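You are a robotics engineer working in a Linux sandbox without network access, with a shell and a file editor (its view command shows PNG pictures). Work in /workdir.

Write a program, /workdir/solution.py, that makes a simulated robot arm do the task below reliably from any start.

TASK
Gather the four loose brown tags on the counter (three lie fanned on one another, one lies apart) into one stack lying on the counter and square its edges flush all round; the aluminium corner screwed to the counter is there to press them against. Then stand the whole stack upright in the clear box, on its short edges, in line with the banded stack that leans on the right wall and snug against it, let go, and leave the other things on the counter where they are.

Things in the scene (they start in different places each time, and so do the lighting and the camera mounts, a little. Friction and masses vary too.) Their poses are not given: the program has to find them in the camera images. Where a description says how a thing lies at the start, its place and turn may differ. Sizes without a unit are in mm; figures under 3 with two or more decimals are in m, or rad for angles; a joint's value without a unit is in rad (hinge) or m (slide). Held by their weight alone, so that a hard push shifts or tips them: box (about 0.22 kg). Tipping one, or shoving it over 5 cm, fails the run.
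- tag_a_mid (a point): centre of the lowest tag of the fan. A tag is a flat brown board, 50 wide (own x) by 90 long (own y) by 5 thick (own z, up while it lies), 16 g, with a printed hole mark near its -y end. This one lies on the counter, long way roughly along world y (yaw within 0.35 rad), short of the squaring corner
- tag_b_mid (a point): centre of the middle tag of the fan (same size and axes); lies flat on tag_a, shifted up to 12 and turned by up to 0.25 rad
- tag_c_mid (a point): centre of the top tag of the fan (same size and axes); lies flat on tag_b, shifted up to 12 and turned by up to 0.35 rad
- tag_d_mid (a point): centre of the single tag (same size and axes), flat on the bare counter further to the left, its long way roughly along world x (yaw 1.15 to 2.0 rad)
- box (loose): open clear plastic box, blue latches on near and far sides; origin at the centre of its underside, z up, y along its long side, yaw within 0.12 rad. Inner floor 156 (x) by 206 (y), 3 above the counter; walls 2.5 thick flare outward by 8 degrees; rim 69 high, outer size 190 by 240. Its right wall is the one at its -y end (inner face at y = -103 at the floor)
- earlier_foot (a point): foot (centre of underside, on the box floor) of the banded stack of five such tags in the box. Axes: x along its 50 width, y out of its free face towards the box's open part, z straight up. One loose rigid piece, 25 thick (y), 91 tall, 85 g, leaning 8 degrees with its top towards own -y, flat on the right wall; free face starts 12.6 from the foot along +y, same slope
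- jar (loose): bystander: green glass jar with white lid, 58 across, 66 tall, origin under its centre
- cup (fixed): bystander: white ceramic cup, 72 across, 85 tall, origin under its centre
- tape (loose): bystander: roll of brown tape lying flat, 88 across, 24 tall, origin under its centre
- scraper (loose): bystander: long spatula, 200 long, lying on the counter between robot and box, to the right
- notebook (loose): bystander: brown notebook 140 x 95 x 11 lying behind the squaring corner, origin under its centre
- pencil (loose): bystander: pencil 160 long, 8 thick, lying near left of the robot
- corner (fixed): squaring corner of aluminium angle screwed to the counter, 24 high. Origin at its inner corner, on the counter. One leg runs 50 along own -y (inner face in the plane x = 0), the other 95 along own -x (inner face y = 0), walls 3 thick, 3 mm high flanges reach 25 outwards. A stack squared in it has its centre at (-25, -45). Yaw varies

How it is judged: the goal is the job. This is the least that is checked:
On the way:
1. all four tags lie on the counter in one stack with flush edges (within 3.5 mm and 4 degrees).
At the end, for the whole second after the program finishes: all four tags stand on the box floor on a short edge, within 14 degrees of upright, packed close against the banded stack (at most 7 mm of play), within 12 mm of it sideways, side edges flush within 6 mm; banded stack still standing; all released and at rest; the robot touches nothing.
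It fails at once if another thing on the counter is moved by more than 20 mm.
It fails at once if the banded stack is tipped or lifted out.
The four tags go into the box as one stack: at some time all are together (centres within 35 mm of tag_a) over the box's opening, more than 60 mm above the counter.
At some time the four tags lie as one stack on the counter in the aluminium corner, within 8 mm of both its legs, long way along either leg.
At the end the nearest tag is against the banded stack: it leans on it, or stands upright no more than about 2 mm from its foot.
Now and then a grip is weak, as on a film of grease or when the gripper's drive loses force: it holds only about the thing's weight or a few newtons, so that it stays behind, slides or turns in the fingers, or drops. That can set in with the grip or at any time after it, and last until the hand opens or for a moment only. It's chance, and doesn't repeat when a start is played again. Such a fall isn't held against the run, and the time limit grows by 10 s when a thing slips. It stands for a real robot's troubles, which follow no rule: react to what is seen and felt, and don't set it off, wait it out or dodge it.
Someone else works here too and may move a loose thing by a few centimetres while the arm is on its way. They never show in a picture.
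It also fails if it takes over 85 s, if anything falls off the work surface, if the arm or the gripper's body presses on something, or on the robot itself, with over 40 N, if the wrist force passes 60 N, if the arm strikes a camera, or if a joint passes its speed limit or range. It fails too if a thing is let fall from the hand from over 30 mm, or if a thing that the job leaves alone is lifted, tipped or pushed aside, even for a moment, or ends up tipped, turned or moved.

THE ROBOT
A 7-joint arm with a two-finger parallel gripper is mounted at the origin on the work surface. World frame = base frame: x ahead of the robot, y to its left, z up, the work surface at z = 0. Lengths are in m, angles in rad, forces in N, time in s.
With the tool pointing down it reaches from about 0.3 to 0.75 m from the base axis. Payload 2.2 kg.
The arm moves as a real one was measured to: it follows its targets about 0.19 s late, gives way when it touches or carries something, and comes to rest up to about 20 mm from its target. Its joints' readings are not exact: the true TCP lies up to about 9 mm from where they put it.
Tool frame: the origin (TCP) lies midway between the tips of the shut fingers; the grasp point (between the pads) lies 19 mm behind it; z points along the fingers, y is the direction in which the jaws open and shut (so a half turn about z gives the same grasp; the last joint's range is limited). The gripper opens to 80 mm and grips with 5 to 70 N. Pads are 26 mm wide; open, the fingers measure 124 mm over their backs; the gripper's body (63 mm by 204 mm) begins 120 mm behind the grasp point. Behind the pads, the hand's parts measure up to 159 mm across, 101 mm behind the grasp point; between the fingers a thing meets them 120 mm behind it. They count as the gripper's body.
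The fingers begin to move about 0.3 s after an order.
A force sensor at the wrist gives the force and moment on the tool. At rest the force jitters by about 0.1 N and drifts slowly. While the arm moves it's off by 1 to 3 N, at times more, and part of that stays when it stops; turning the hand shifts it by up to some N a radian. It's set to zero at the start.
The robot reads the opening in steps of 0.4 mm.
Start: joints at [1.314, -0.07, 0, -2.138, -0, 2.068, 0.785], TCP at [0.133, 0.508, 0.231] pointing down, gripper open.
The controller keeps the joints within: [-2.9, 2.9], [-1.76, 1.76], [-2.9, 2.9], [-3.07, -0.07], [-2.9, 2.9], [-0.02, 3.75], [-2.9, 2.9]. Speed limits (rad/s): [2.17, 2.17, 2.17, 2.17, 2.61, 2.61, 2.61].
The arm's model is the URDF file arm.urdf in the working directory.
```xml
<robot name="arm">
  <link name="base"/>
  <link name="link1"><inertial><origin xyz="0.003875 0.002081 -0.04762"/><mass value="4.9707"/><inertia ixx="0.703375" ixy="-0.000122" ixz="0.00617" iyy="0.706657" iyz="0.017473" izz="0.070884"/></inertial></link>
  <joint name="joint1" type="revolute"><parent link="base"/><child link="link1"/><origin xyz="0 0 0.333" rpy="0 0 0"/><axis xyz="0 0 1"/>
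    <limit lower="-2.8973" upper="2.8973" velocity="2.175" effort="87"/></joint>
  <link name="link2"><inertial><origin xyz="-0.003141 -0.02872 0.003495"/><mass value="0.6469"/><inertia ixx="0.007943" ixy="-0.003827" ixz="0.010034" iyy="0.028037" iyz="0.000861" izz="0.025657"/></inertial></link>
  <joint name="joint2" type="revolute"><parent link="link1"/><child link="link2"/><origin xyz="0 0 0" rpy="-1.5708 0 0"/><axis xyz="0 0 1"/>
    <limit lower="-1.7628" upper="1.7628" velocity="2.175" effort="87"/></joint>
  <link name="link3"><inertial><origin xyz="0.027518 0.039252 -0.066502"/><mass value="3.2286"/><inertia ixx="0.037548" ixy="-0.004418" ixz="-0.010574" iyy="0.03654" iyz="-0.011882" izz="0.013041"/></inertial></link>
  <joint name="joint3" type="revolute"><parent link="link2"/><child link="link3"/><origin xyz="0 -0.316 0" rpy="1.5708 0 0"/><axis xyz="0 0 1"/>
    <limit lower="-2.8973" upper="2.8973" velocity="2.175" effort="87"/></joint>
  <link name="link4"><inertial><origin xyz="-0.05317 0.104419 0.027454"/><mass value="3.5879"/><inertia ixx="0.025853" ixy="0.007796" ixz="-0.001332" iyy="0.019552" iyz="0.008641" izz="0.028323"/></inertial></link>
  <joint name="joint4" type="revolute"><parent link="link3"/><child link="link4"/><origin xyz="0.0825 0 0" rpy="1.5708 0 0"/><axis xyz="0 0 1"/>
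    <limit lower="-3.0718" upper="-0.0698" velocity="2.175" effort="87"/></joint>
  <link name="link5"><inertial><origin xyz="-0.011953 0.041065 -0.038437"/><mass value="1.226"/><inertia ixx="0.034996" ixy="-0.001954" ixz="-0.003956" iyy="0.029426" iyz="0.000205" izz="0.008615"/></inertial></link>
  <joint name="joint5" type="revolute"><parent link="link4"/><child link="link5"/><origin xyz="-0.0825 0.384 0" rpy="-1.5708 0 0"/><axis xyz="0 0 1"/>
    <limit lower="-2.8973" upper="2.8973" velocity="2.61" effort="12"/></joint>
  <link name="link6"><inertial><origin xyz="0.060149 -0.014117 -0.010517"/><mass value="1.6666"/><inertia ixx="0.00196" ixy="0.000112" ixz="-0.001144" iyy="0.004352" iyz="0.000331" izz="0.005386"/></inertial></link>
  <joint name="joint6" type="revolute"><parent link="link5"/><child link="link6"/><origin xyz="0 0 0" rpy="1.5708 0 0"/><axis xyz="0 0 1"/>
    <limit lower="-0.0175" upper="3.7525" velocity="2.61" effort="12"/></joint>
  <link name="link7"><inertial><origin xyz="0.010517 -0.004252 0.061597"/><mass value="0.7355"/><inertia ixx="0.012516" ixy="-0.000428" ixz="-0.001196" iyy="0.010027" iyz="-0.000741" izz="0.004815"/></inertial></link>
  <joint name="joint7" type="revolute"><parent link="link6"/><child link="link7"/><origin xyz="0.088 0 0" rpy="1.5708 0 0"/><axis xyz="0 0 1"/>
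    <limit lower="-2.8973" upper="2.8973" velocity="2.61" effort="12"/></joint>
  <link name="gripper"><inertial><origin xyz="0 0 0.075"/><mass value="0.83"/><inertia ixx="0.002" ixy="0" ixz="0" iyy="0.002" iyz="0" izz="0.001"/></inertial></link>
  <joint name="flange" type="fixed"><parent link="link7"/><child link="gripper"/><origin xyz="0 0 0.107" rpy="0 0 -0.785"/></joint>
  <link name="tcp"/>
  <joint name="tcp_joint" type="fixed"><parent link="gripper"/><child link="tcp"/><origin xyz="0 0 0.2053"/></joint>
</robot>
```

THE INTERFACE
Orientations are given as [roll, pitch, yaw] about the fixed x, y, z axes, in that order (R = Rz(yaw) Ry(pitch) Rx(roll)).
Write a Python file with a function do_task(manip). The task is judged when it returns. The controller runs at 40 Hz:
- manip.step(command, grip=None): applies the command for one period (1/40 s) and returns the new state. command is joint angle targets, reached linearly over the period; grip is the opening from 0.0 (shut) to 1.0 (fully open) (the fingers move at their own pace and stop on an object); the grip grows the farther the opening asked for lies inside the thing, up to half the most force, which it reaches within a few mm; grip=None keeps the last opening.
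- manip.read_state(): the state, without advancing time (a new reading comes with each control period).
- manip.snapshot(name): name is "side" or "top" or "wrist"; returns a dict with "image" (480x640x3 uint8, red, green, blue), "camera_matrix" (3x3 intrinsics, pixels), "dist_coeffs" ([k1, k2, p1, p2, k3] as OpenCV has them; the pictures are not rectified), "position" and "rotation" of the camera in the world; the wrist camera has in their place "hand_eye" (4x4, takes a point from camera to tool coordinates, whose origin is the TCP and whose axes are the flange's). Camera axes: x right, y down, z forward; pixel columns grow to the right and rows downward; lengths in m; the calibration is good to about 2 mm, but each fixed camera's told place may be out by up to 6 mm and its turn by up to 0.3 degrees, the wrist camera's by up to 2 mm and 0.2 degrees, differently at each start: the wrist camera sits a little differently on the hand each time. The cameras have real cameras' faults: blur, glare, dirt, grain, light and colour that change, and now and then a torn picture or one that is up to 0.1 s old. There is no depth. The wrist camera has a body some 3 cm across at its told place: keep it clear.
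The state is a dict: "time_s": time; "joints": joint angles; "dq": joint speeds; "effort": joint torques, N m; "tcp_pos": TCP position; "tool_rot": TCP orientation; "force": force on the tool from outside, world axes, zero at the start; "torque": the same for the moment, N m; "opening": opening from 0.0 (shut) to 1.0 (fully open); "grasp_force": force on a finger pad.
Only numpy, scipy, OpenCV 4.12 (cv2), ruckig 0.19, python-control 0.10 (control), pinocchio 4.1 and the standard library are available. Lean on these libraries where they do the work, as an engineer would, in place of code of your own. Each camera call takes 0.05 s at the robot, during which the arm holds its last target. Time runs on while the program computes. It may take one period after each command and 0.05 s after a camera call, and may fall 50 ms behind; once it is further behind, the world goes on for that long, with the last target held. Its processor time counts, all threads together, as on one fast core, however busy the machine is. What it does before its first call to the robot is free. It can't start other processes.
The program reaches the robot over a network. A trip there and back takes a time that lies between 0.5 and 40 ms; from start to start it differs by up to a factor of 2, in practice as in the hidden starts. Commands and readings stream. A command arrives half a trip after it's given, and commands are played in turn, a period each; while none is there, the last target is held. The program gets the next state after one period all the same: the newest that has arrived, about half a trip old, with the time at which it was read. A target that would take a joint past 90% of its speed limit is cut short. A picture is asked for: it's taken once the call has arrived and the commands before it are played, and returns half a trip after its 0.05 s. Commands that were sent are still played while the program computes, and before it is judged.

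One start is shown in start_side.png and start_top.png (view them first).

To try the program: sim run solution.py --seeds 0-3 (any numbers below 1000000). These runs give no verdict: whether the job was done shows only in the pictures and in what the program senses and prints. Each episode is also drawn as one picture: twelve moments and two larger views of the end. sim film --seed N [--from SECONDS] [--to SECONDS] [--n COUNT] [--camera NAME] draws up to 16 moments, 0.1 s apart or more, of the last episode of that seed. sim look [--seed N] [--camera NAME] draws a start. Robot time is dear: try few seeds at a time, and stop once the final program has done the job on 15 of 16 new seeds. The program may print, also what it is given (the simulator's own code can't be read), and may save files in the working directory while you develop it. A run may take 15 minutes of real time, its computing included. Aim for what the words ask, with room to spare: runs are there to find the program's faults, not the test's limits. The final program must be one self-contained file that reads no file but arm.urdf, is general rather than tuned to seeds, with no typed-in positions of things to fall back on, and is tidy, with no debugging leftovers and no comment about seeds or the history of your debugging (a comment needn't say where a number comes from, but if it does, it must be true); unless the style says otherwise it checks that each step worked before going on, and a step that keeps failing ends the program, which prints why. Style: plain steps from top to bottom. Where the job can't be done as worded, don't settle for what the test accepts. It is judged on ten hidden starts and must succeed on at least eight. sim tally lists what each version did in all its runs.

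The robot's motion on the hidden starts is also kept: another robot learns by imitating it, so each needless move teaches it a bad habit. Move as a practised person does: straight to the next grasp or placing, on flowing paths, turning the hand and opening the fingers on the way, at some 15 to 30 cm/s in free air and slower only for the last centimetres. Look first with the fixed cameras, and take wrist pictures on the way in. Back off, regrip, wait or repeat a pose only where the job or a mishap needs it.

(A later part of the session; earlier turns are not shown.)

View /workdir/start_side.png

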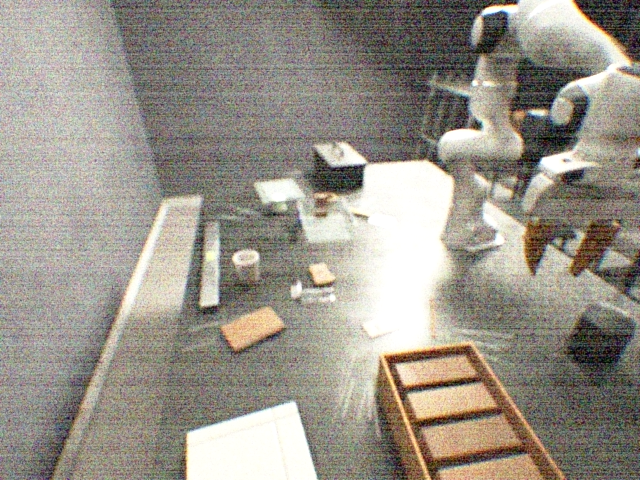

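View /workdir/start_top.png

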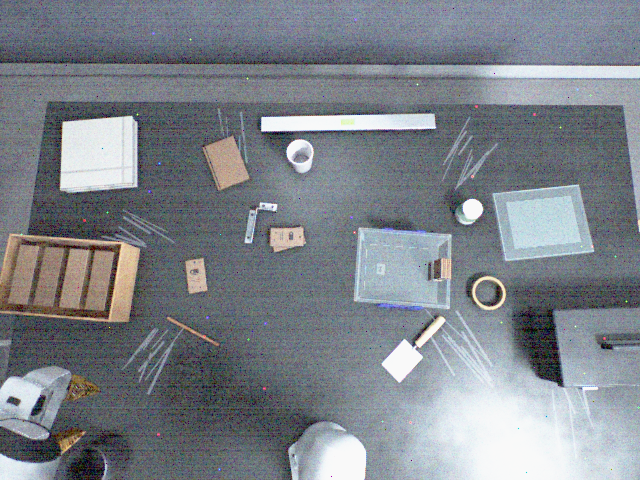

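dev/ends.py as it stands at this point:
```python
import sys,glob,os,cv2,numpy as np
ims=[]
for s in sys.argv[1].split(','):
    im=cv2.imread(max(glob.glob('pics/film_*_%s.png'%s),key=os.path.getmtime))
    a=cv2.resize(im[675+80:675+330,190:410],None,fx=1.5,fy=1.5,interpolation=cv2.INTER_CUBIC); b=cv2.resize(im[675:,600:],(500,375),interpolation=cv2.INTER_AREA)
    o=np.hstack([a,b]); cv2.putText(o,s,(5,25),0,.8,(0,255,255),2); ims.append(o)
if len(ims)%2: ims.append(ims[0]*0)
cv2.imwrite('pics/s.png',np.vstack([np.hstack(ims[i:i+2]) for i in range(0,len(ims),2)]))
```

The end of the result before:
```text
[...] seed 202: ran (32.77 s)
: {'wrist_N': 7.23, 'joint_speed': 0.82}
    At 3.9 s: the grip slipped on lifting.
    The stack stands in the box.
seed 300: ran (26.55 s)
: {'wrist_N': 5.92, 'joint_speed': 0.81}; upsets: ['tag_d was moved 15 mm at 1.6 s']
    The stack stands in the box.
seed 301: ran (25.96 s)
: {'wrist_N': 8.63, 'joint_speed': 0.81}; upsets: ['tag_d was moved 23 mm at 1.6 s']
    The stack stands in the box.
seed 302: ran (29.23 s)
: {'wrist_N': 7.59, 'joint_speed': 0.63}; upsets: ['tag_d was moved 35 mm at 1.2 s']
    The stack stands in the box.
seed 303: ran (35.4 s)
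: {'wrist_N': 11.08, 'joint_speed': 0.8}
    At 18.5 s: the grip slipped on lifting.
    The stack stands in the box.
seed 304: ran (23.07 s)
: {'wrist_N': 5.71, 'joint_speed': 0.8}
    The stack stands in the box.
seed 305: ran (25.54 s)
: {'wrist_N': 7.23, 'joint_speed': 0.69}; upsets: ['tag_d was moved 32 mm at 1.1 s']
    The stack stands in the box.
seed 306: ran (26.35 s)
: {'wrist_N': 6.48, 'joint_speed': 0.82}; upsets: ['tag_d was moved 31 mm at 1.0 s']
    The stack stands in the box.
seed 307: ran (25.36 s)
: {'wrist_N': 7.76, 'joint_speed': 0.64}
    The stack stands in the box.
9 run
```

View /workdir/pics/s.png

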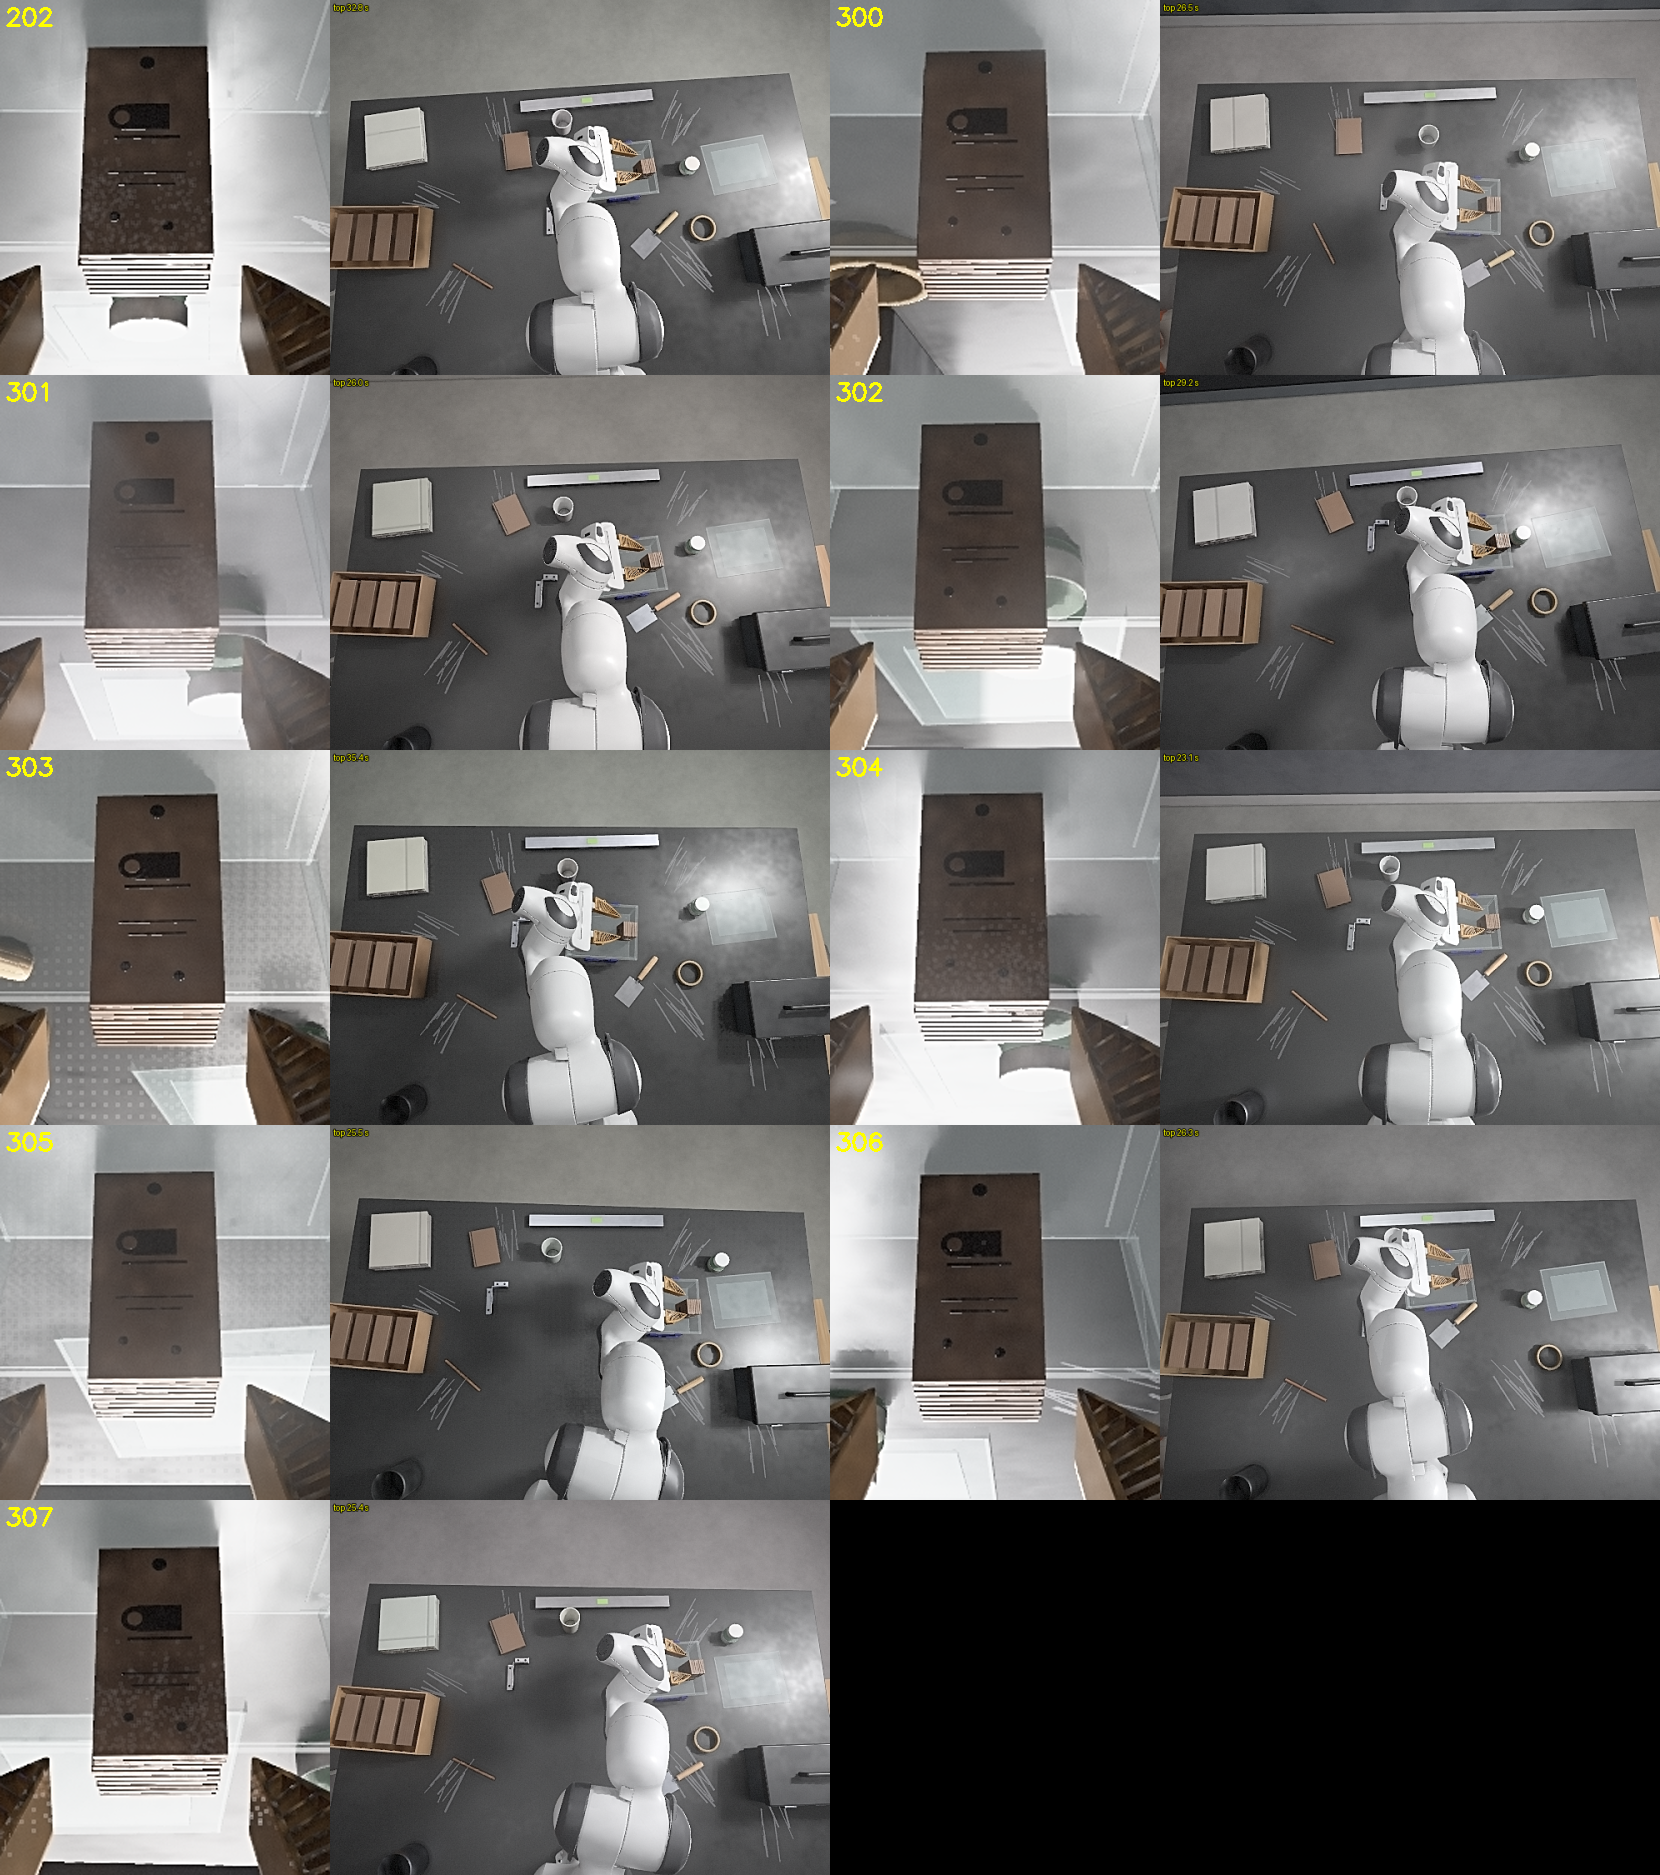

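```bash
cd /workdir && sim run solution.py --seeds 308-315 | grep -vE "drawn|printed" | sed 's/  peaks (forces smoothed over 0.04 s; joint_speed as a share of its limit)//'; python3 dev/ends.py 308,309,310,311,312,313,314,315; sim tally | tail -2
```

View /workdir/pics/s.png

```text
seed 308: ran (24.81 s)
: {'wrist_N': 5.92, 'joint_speed': 0.78}; upsets: ['tag_d was moved 21 mm at 1.7 s']
    The stack stands in the box.
seed 309: ran (24.94 s)
: {'wrist_N': 5.43, 'joint_speed': 0.84}
    The stack stands in the box.
seed 310: ran (24.42 s)
: {'wrist_N': 6.38, 'joint_speed': 0.81}
    The stack stands in the box.
seed 311: ran (27.04 s)
: {'wrist_N': 6.5, 'joint_speed': 0.8}
    The stack stands in the box.
seed 312: ran (29.87 s)
: {'wrist_N': 8.48, 'joint_speed': 0.88}; upsets: ['tag_d was moved 31 mm at 1.4 s']
    The stack stands in the box.
seed 313: ran (23.12 s)
: {'wrist_N': 6.79, 'joint_speed': 0.81}; upsets: ['tag_d was moved 16 mm at 1.1 s']
    The stack stands in the box.
seed 314: ran (56.07 s, 0.2 s of it while the program computed)
: {'wrist_N': 7.99, 'joint_speed': 0.86}; upsets: ['tag_d was moved 18 mm at 1.6 s']
    At 7.3 s: the corner is not seen from the hand.
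    At 22.9 s: the corner is not seen from the hand.
    The stack stands in the box.
seed 315: ran (26.7 s)
: {'wrist_N': 6.15, 'joint_speed': 0.8}
    The stack stands in the box.
8 run
version 26, dev/run.py: 1 runs, on seeds 202; peak wrist force 16 N, highest fall 0 mm, largest shift of a thing to be left alone 0 mm
version 27, solution.py as it stands: 17 runs, on seeds 202,300-315; peak wrist force 11 N, highest fall 0 mm, largest shift of a thing to be left alone 0 mm
```

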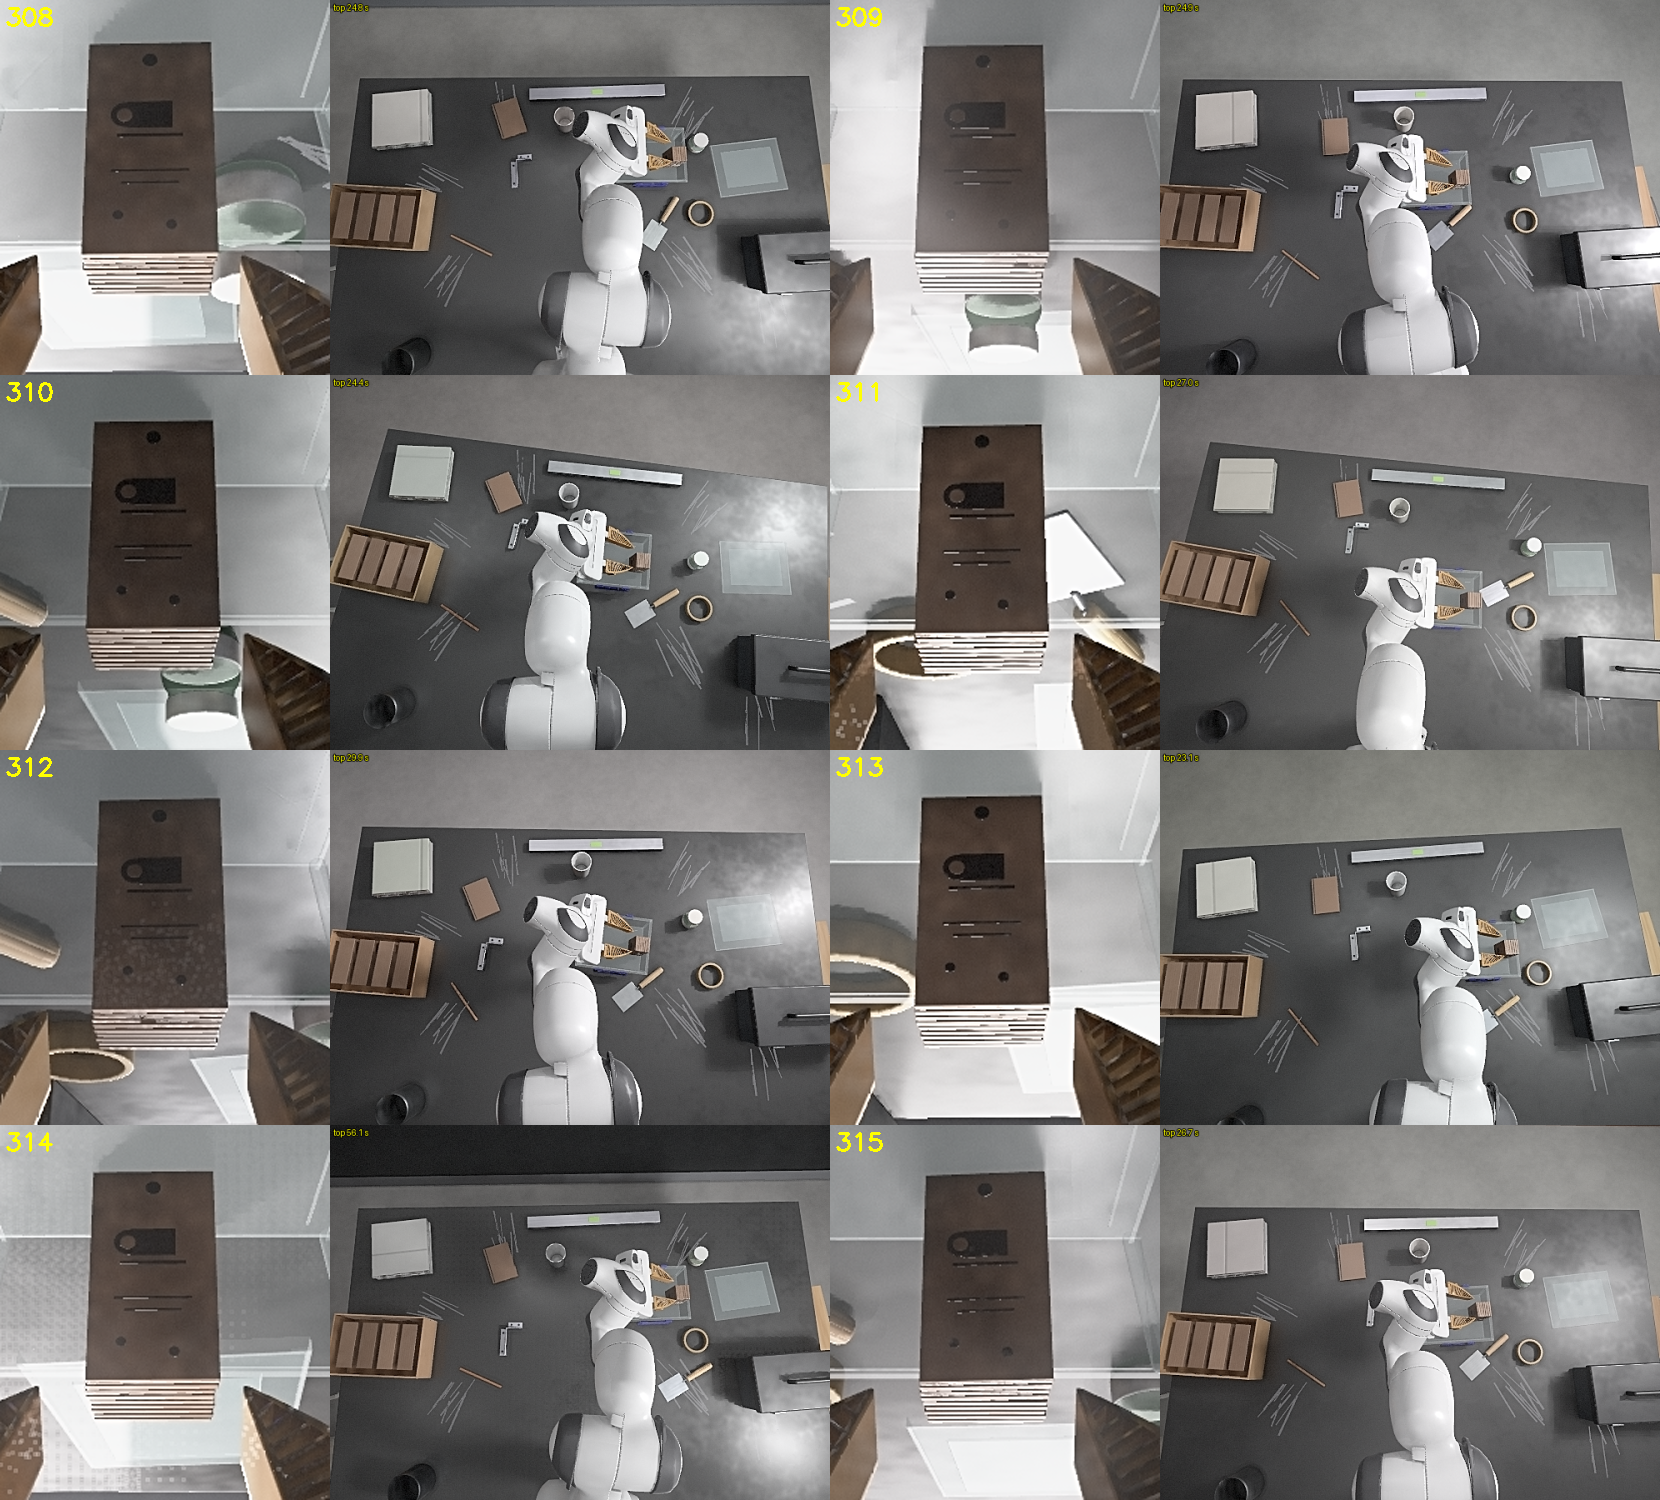

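```bash
cd /workdir && cat > dev/films.py <<'EOF'
import subprocess,cv2,numpy as np
def film(s,a,b,n):
    o=subprocess.run(['sim','film','--seed',str(s),'--from',str(a),'--to',str(b),'--n',str(n),'--camera','wrist'],capture_output=True,text=True).stdout
    return cv2.imread(o.split()[-1])
cv2.imwrite('pics/a.png',film(314,6.0,7.4,8))
T={300:26.55,301:25.96,302:29.23,303:35.4,304:23.07,305:25.54,306:26.35,307:25.36,308:24.81,309:24.94,310:24.42,311:27.04,312:29.87,313:23.12,314:56.07,315:26.7}
ims=[]
for s,t in T.items():
    im=film(s,round(t-8.7,1),round(t-7.6,1),2); h=im.shape[0]; w=h*4//3
    o=np.hstack([im[:int(h*.85),k*w+int(w*.25):k*w+int(w*.75)] for k in range(2)]); o=cv2.resize(o,(470,300),interpolation=cv2.INTER_CUBIC)
    cv2.putText(o,str(s),(5,20),0,.7,(0,255,255),2); ims.append(o)
cv2.imwrite('pics/s.png',np.vstack([np.hstack(ims[i:i+4]) for i in range(0,16,4)]))
EOF
python3 dev/films.py; grep -nE "#D|seed|debug|_DBG|\bN\(|\bDB\(|open\(['\"]" solution.py; sim tally | tail -1
```

View /workdir/pics/a.png

View /workdir/pics/s.png

```text
version 27, solution.py as it stands: 17 runs, on seeds 202,300-315; peak wrist force 11 N, highest fall 0 mm, largest shift of a thing to be left alone 0 mm
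```

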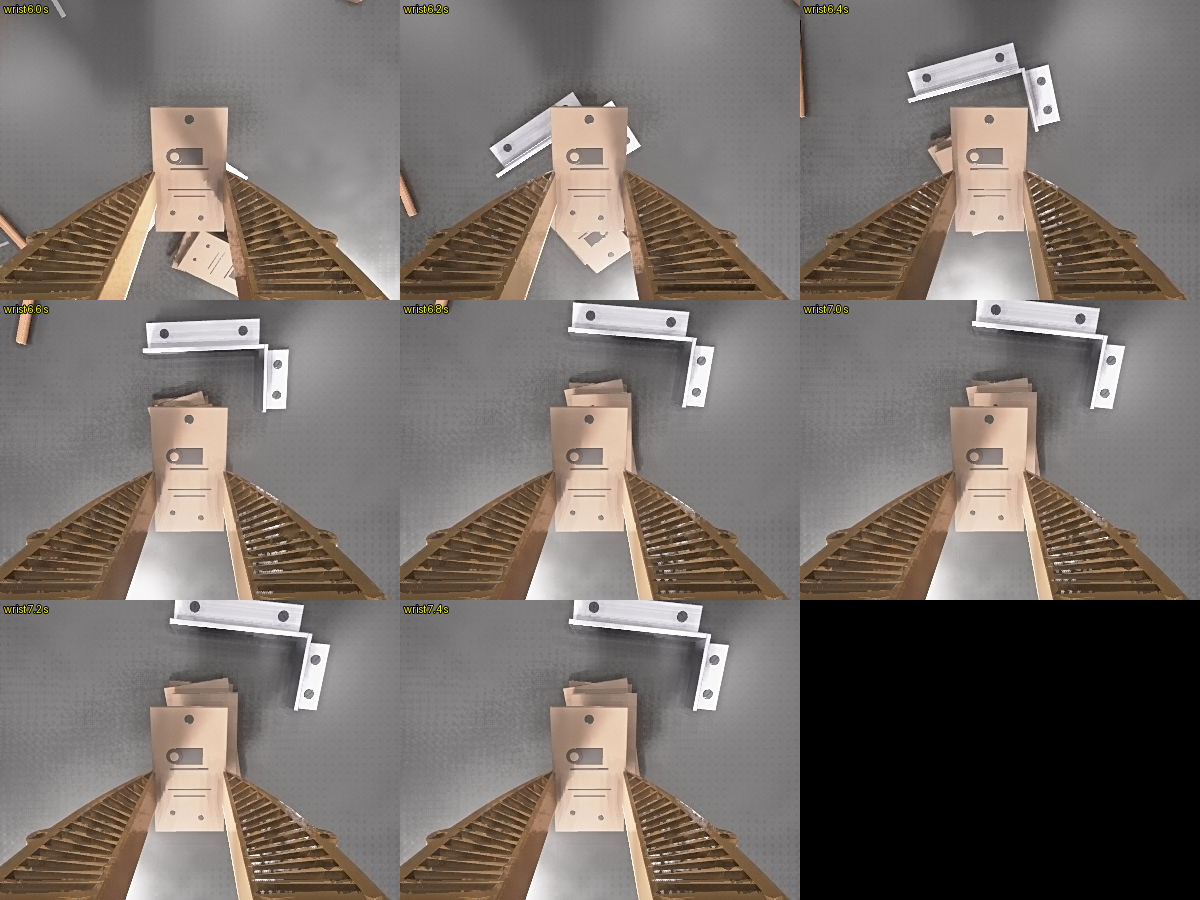

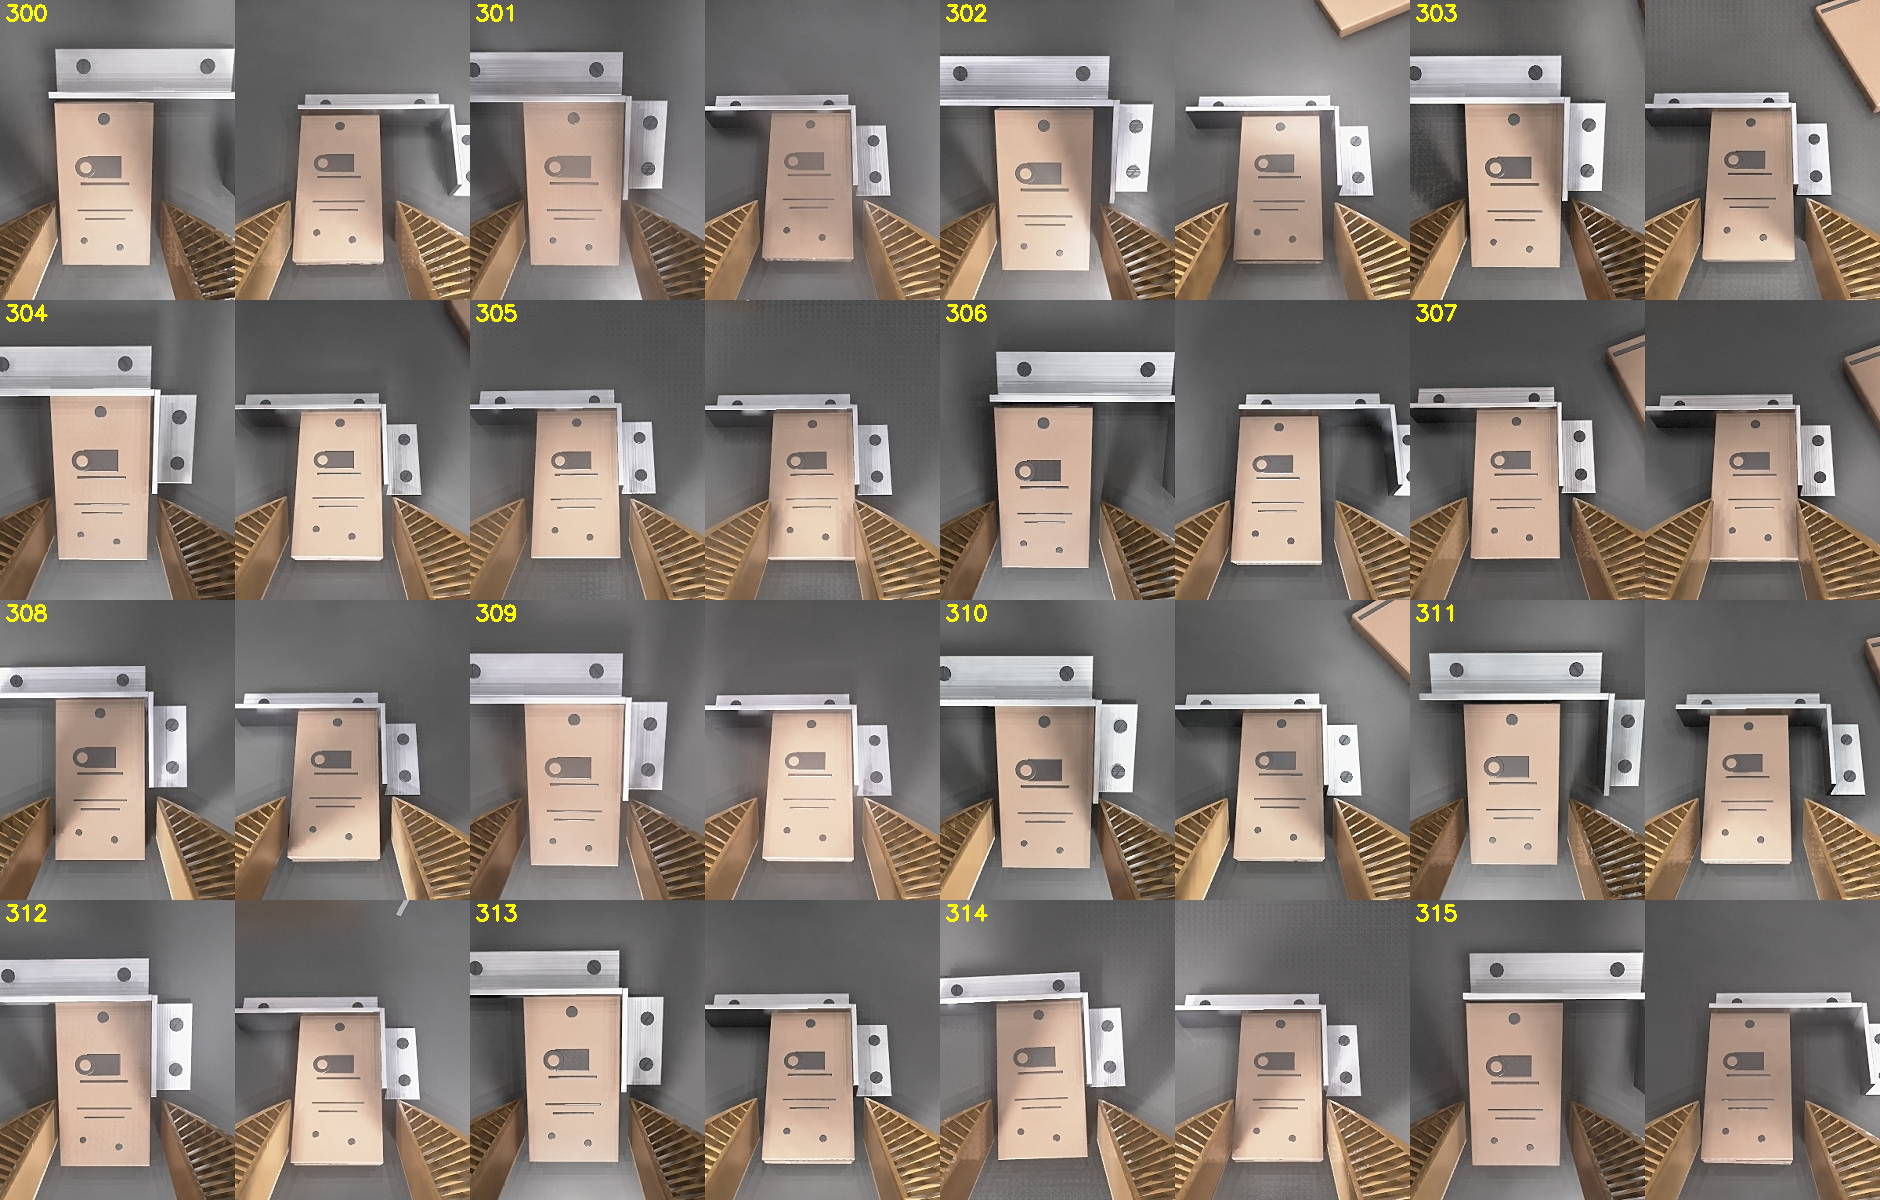

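```bash
cd /workdir && cat > dev/films2.py <<'EOF'
import subprocess,cv2,numpy as np
rows=[]
for s,t in {300:26.55,302:29.23,306:26.35,311:27.04,315:26.7}.items():
    o=subprocess.run(['sim','film','--seed',str(s),'--from',str(round(t-11.4,1)),'--to',str(round(t-9.9,1)),'--n','4','--camera','wrist'],capture_output=True,text=True).stdout
    im=cv2.imread(o.split()[-1]); im=cv2.resize(im,(1200,int(im.shape[0]*1200/im.shape[1]))); cv2.putText(im,str(s),(5,45),0,.8,(0,255,255),2); rows.append(cv2.resize(im,None,fx=.5,fy=.5,interpolation=cv2.INTER_AREA) if im.shape[0]>500 else im)
while len(rows)%3: rows.append(rows[0]*0)
cv2.imwrite('pics/s.png',np.vstack([np.hstack(rows[i:i+3]) for i in (0,3)]) if rows[0].shape[1]==600 else np.vstack(rows[:5]))
EOF
python3 dev/films2.py
```

View /workdir/pics/s.png

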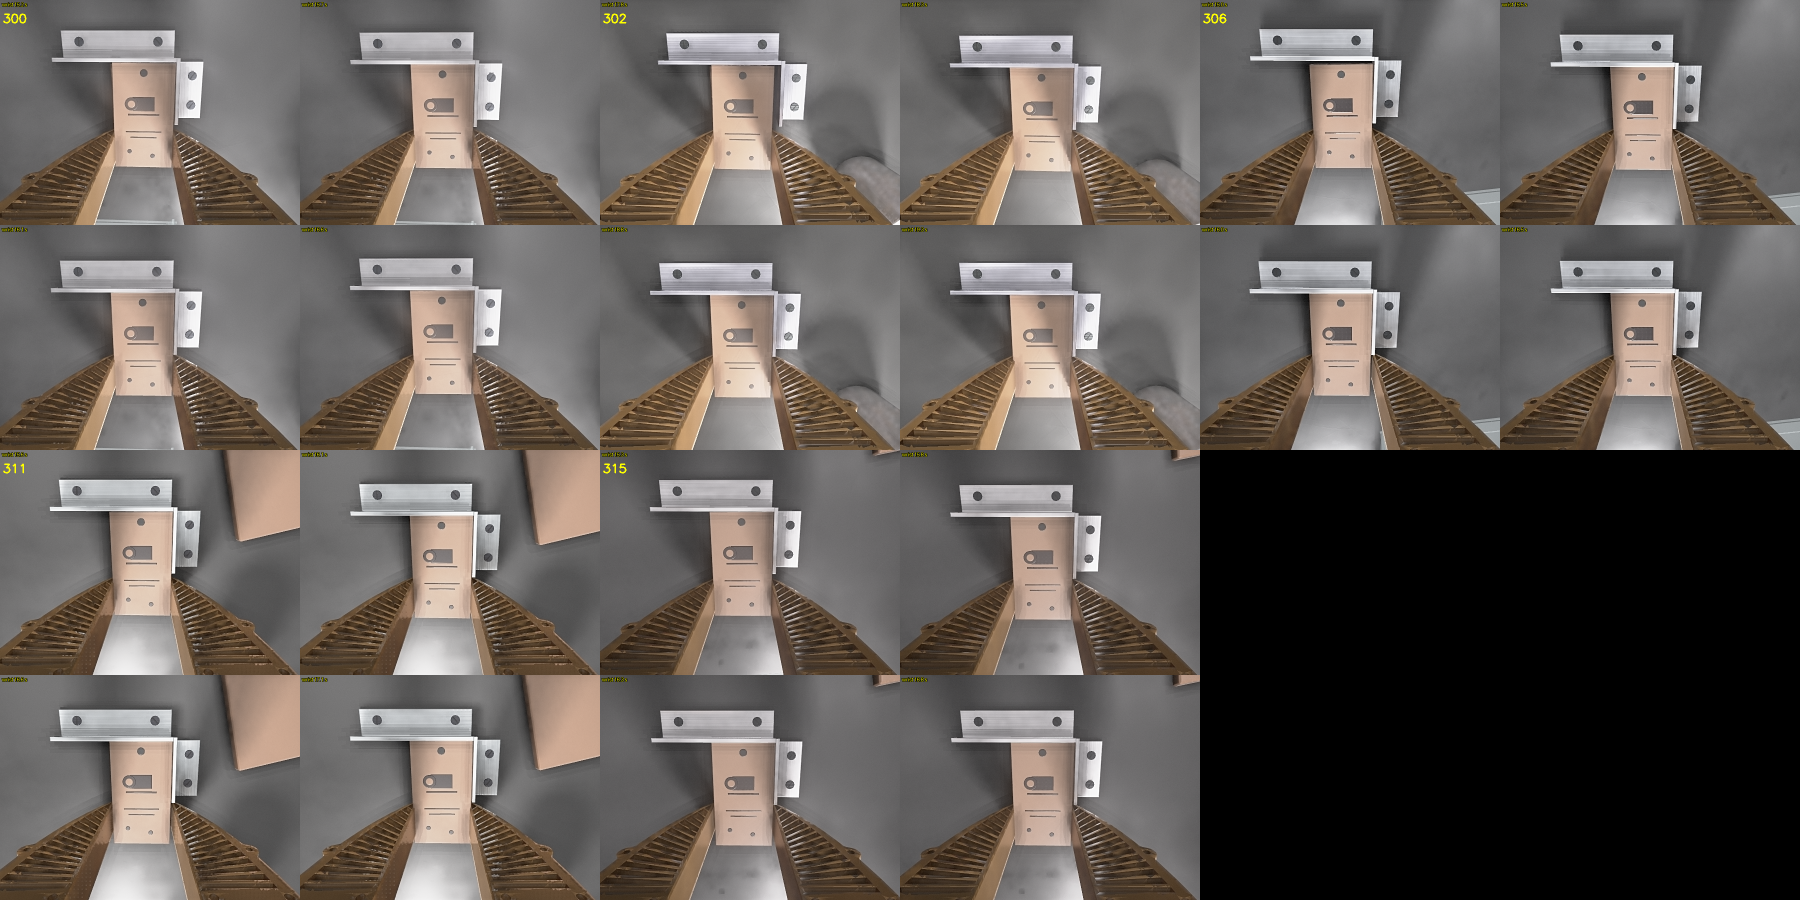

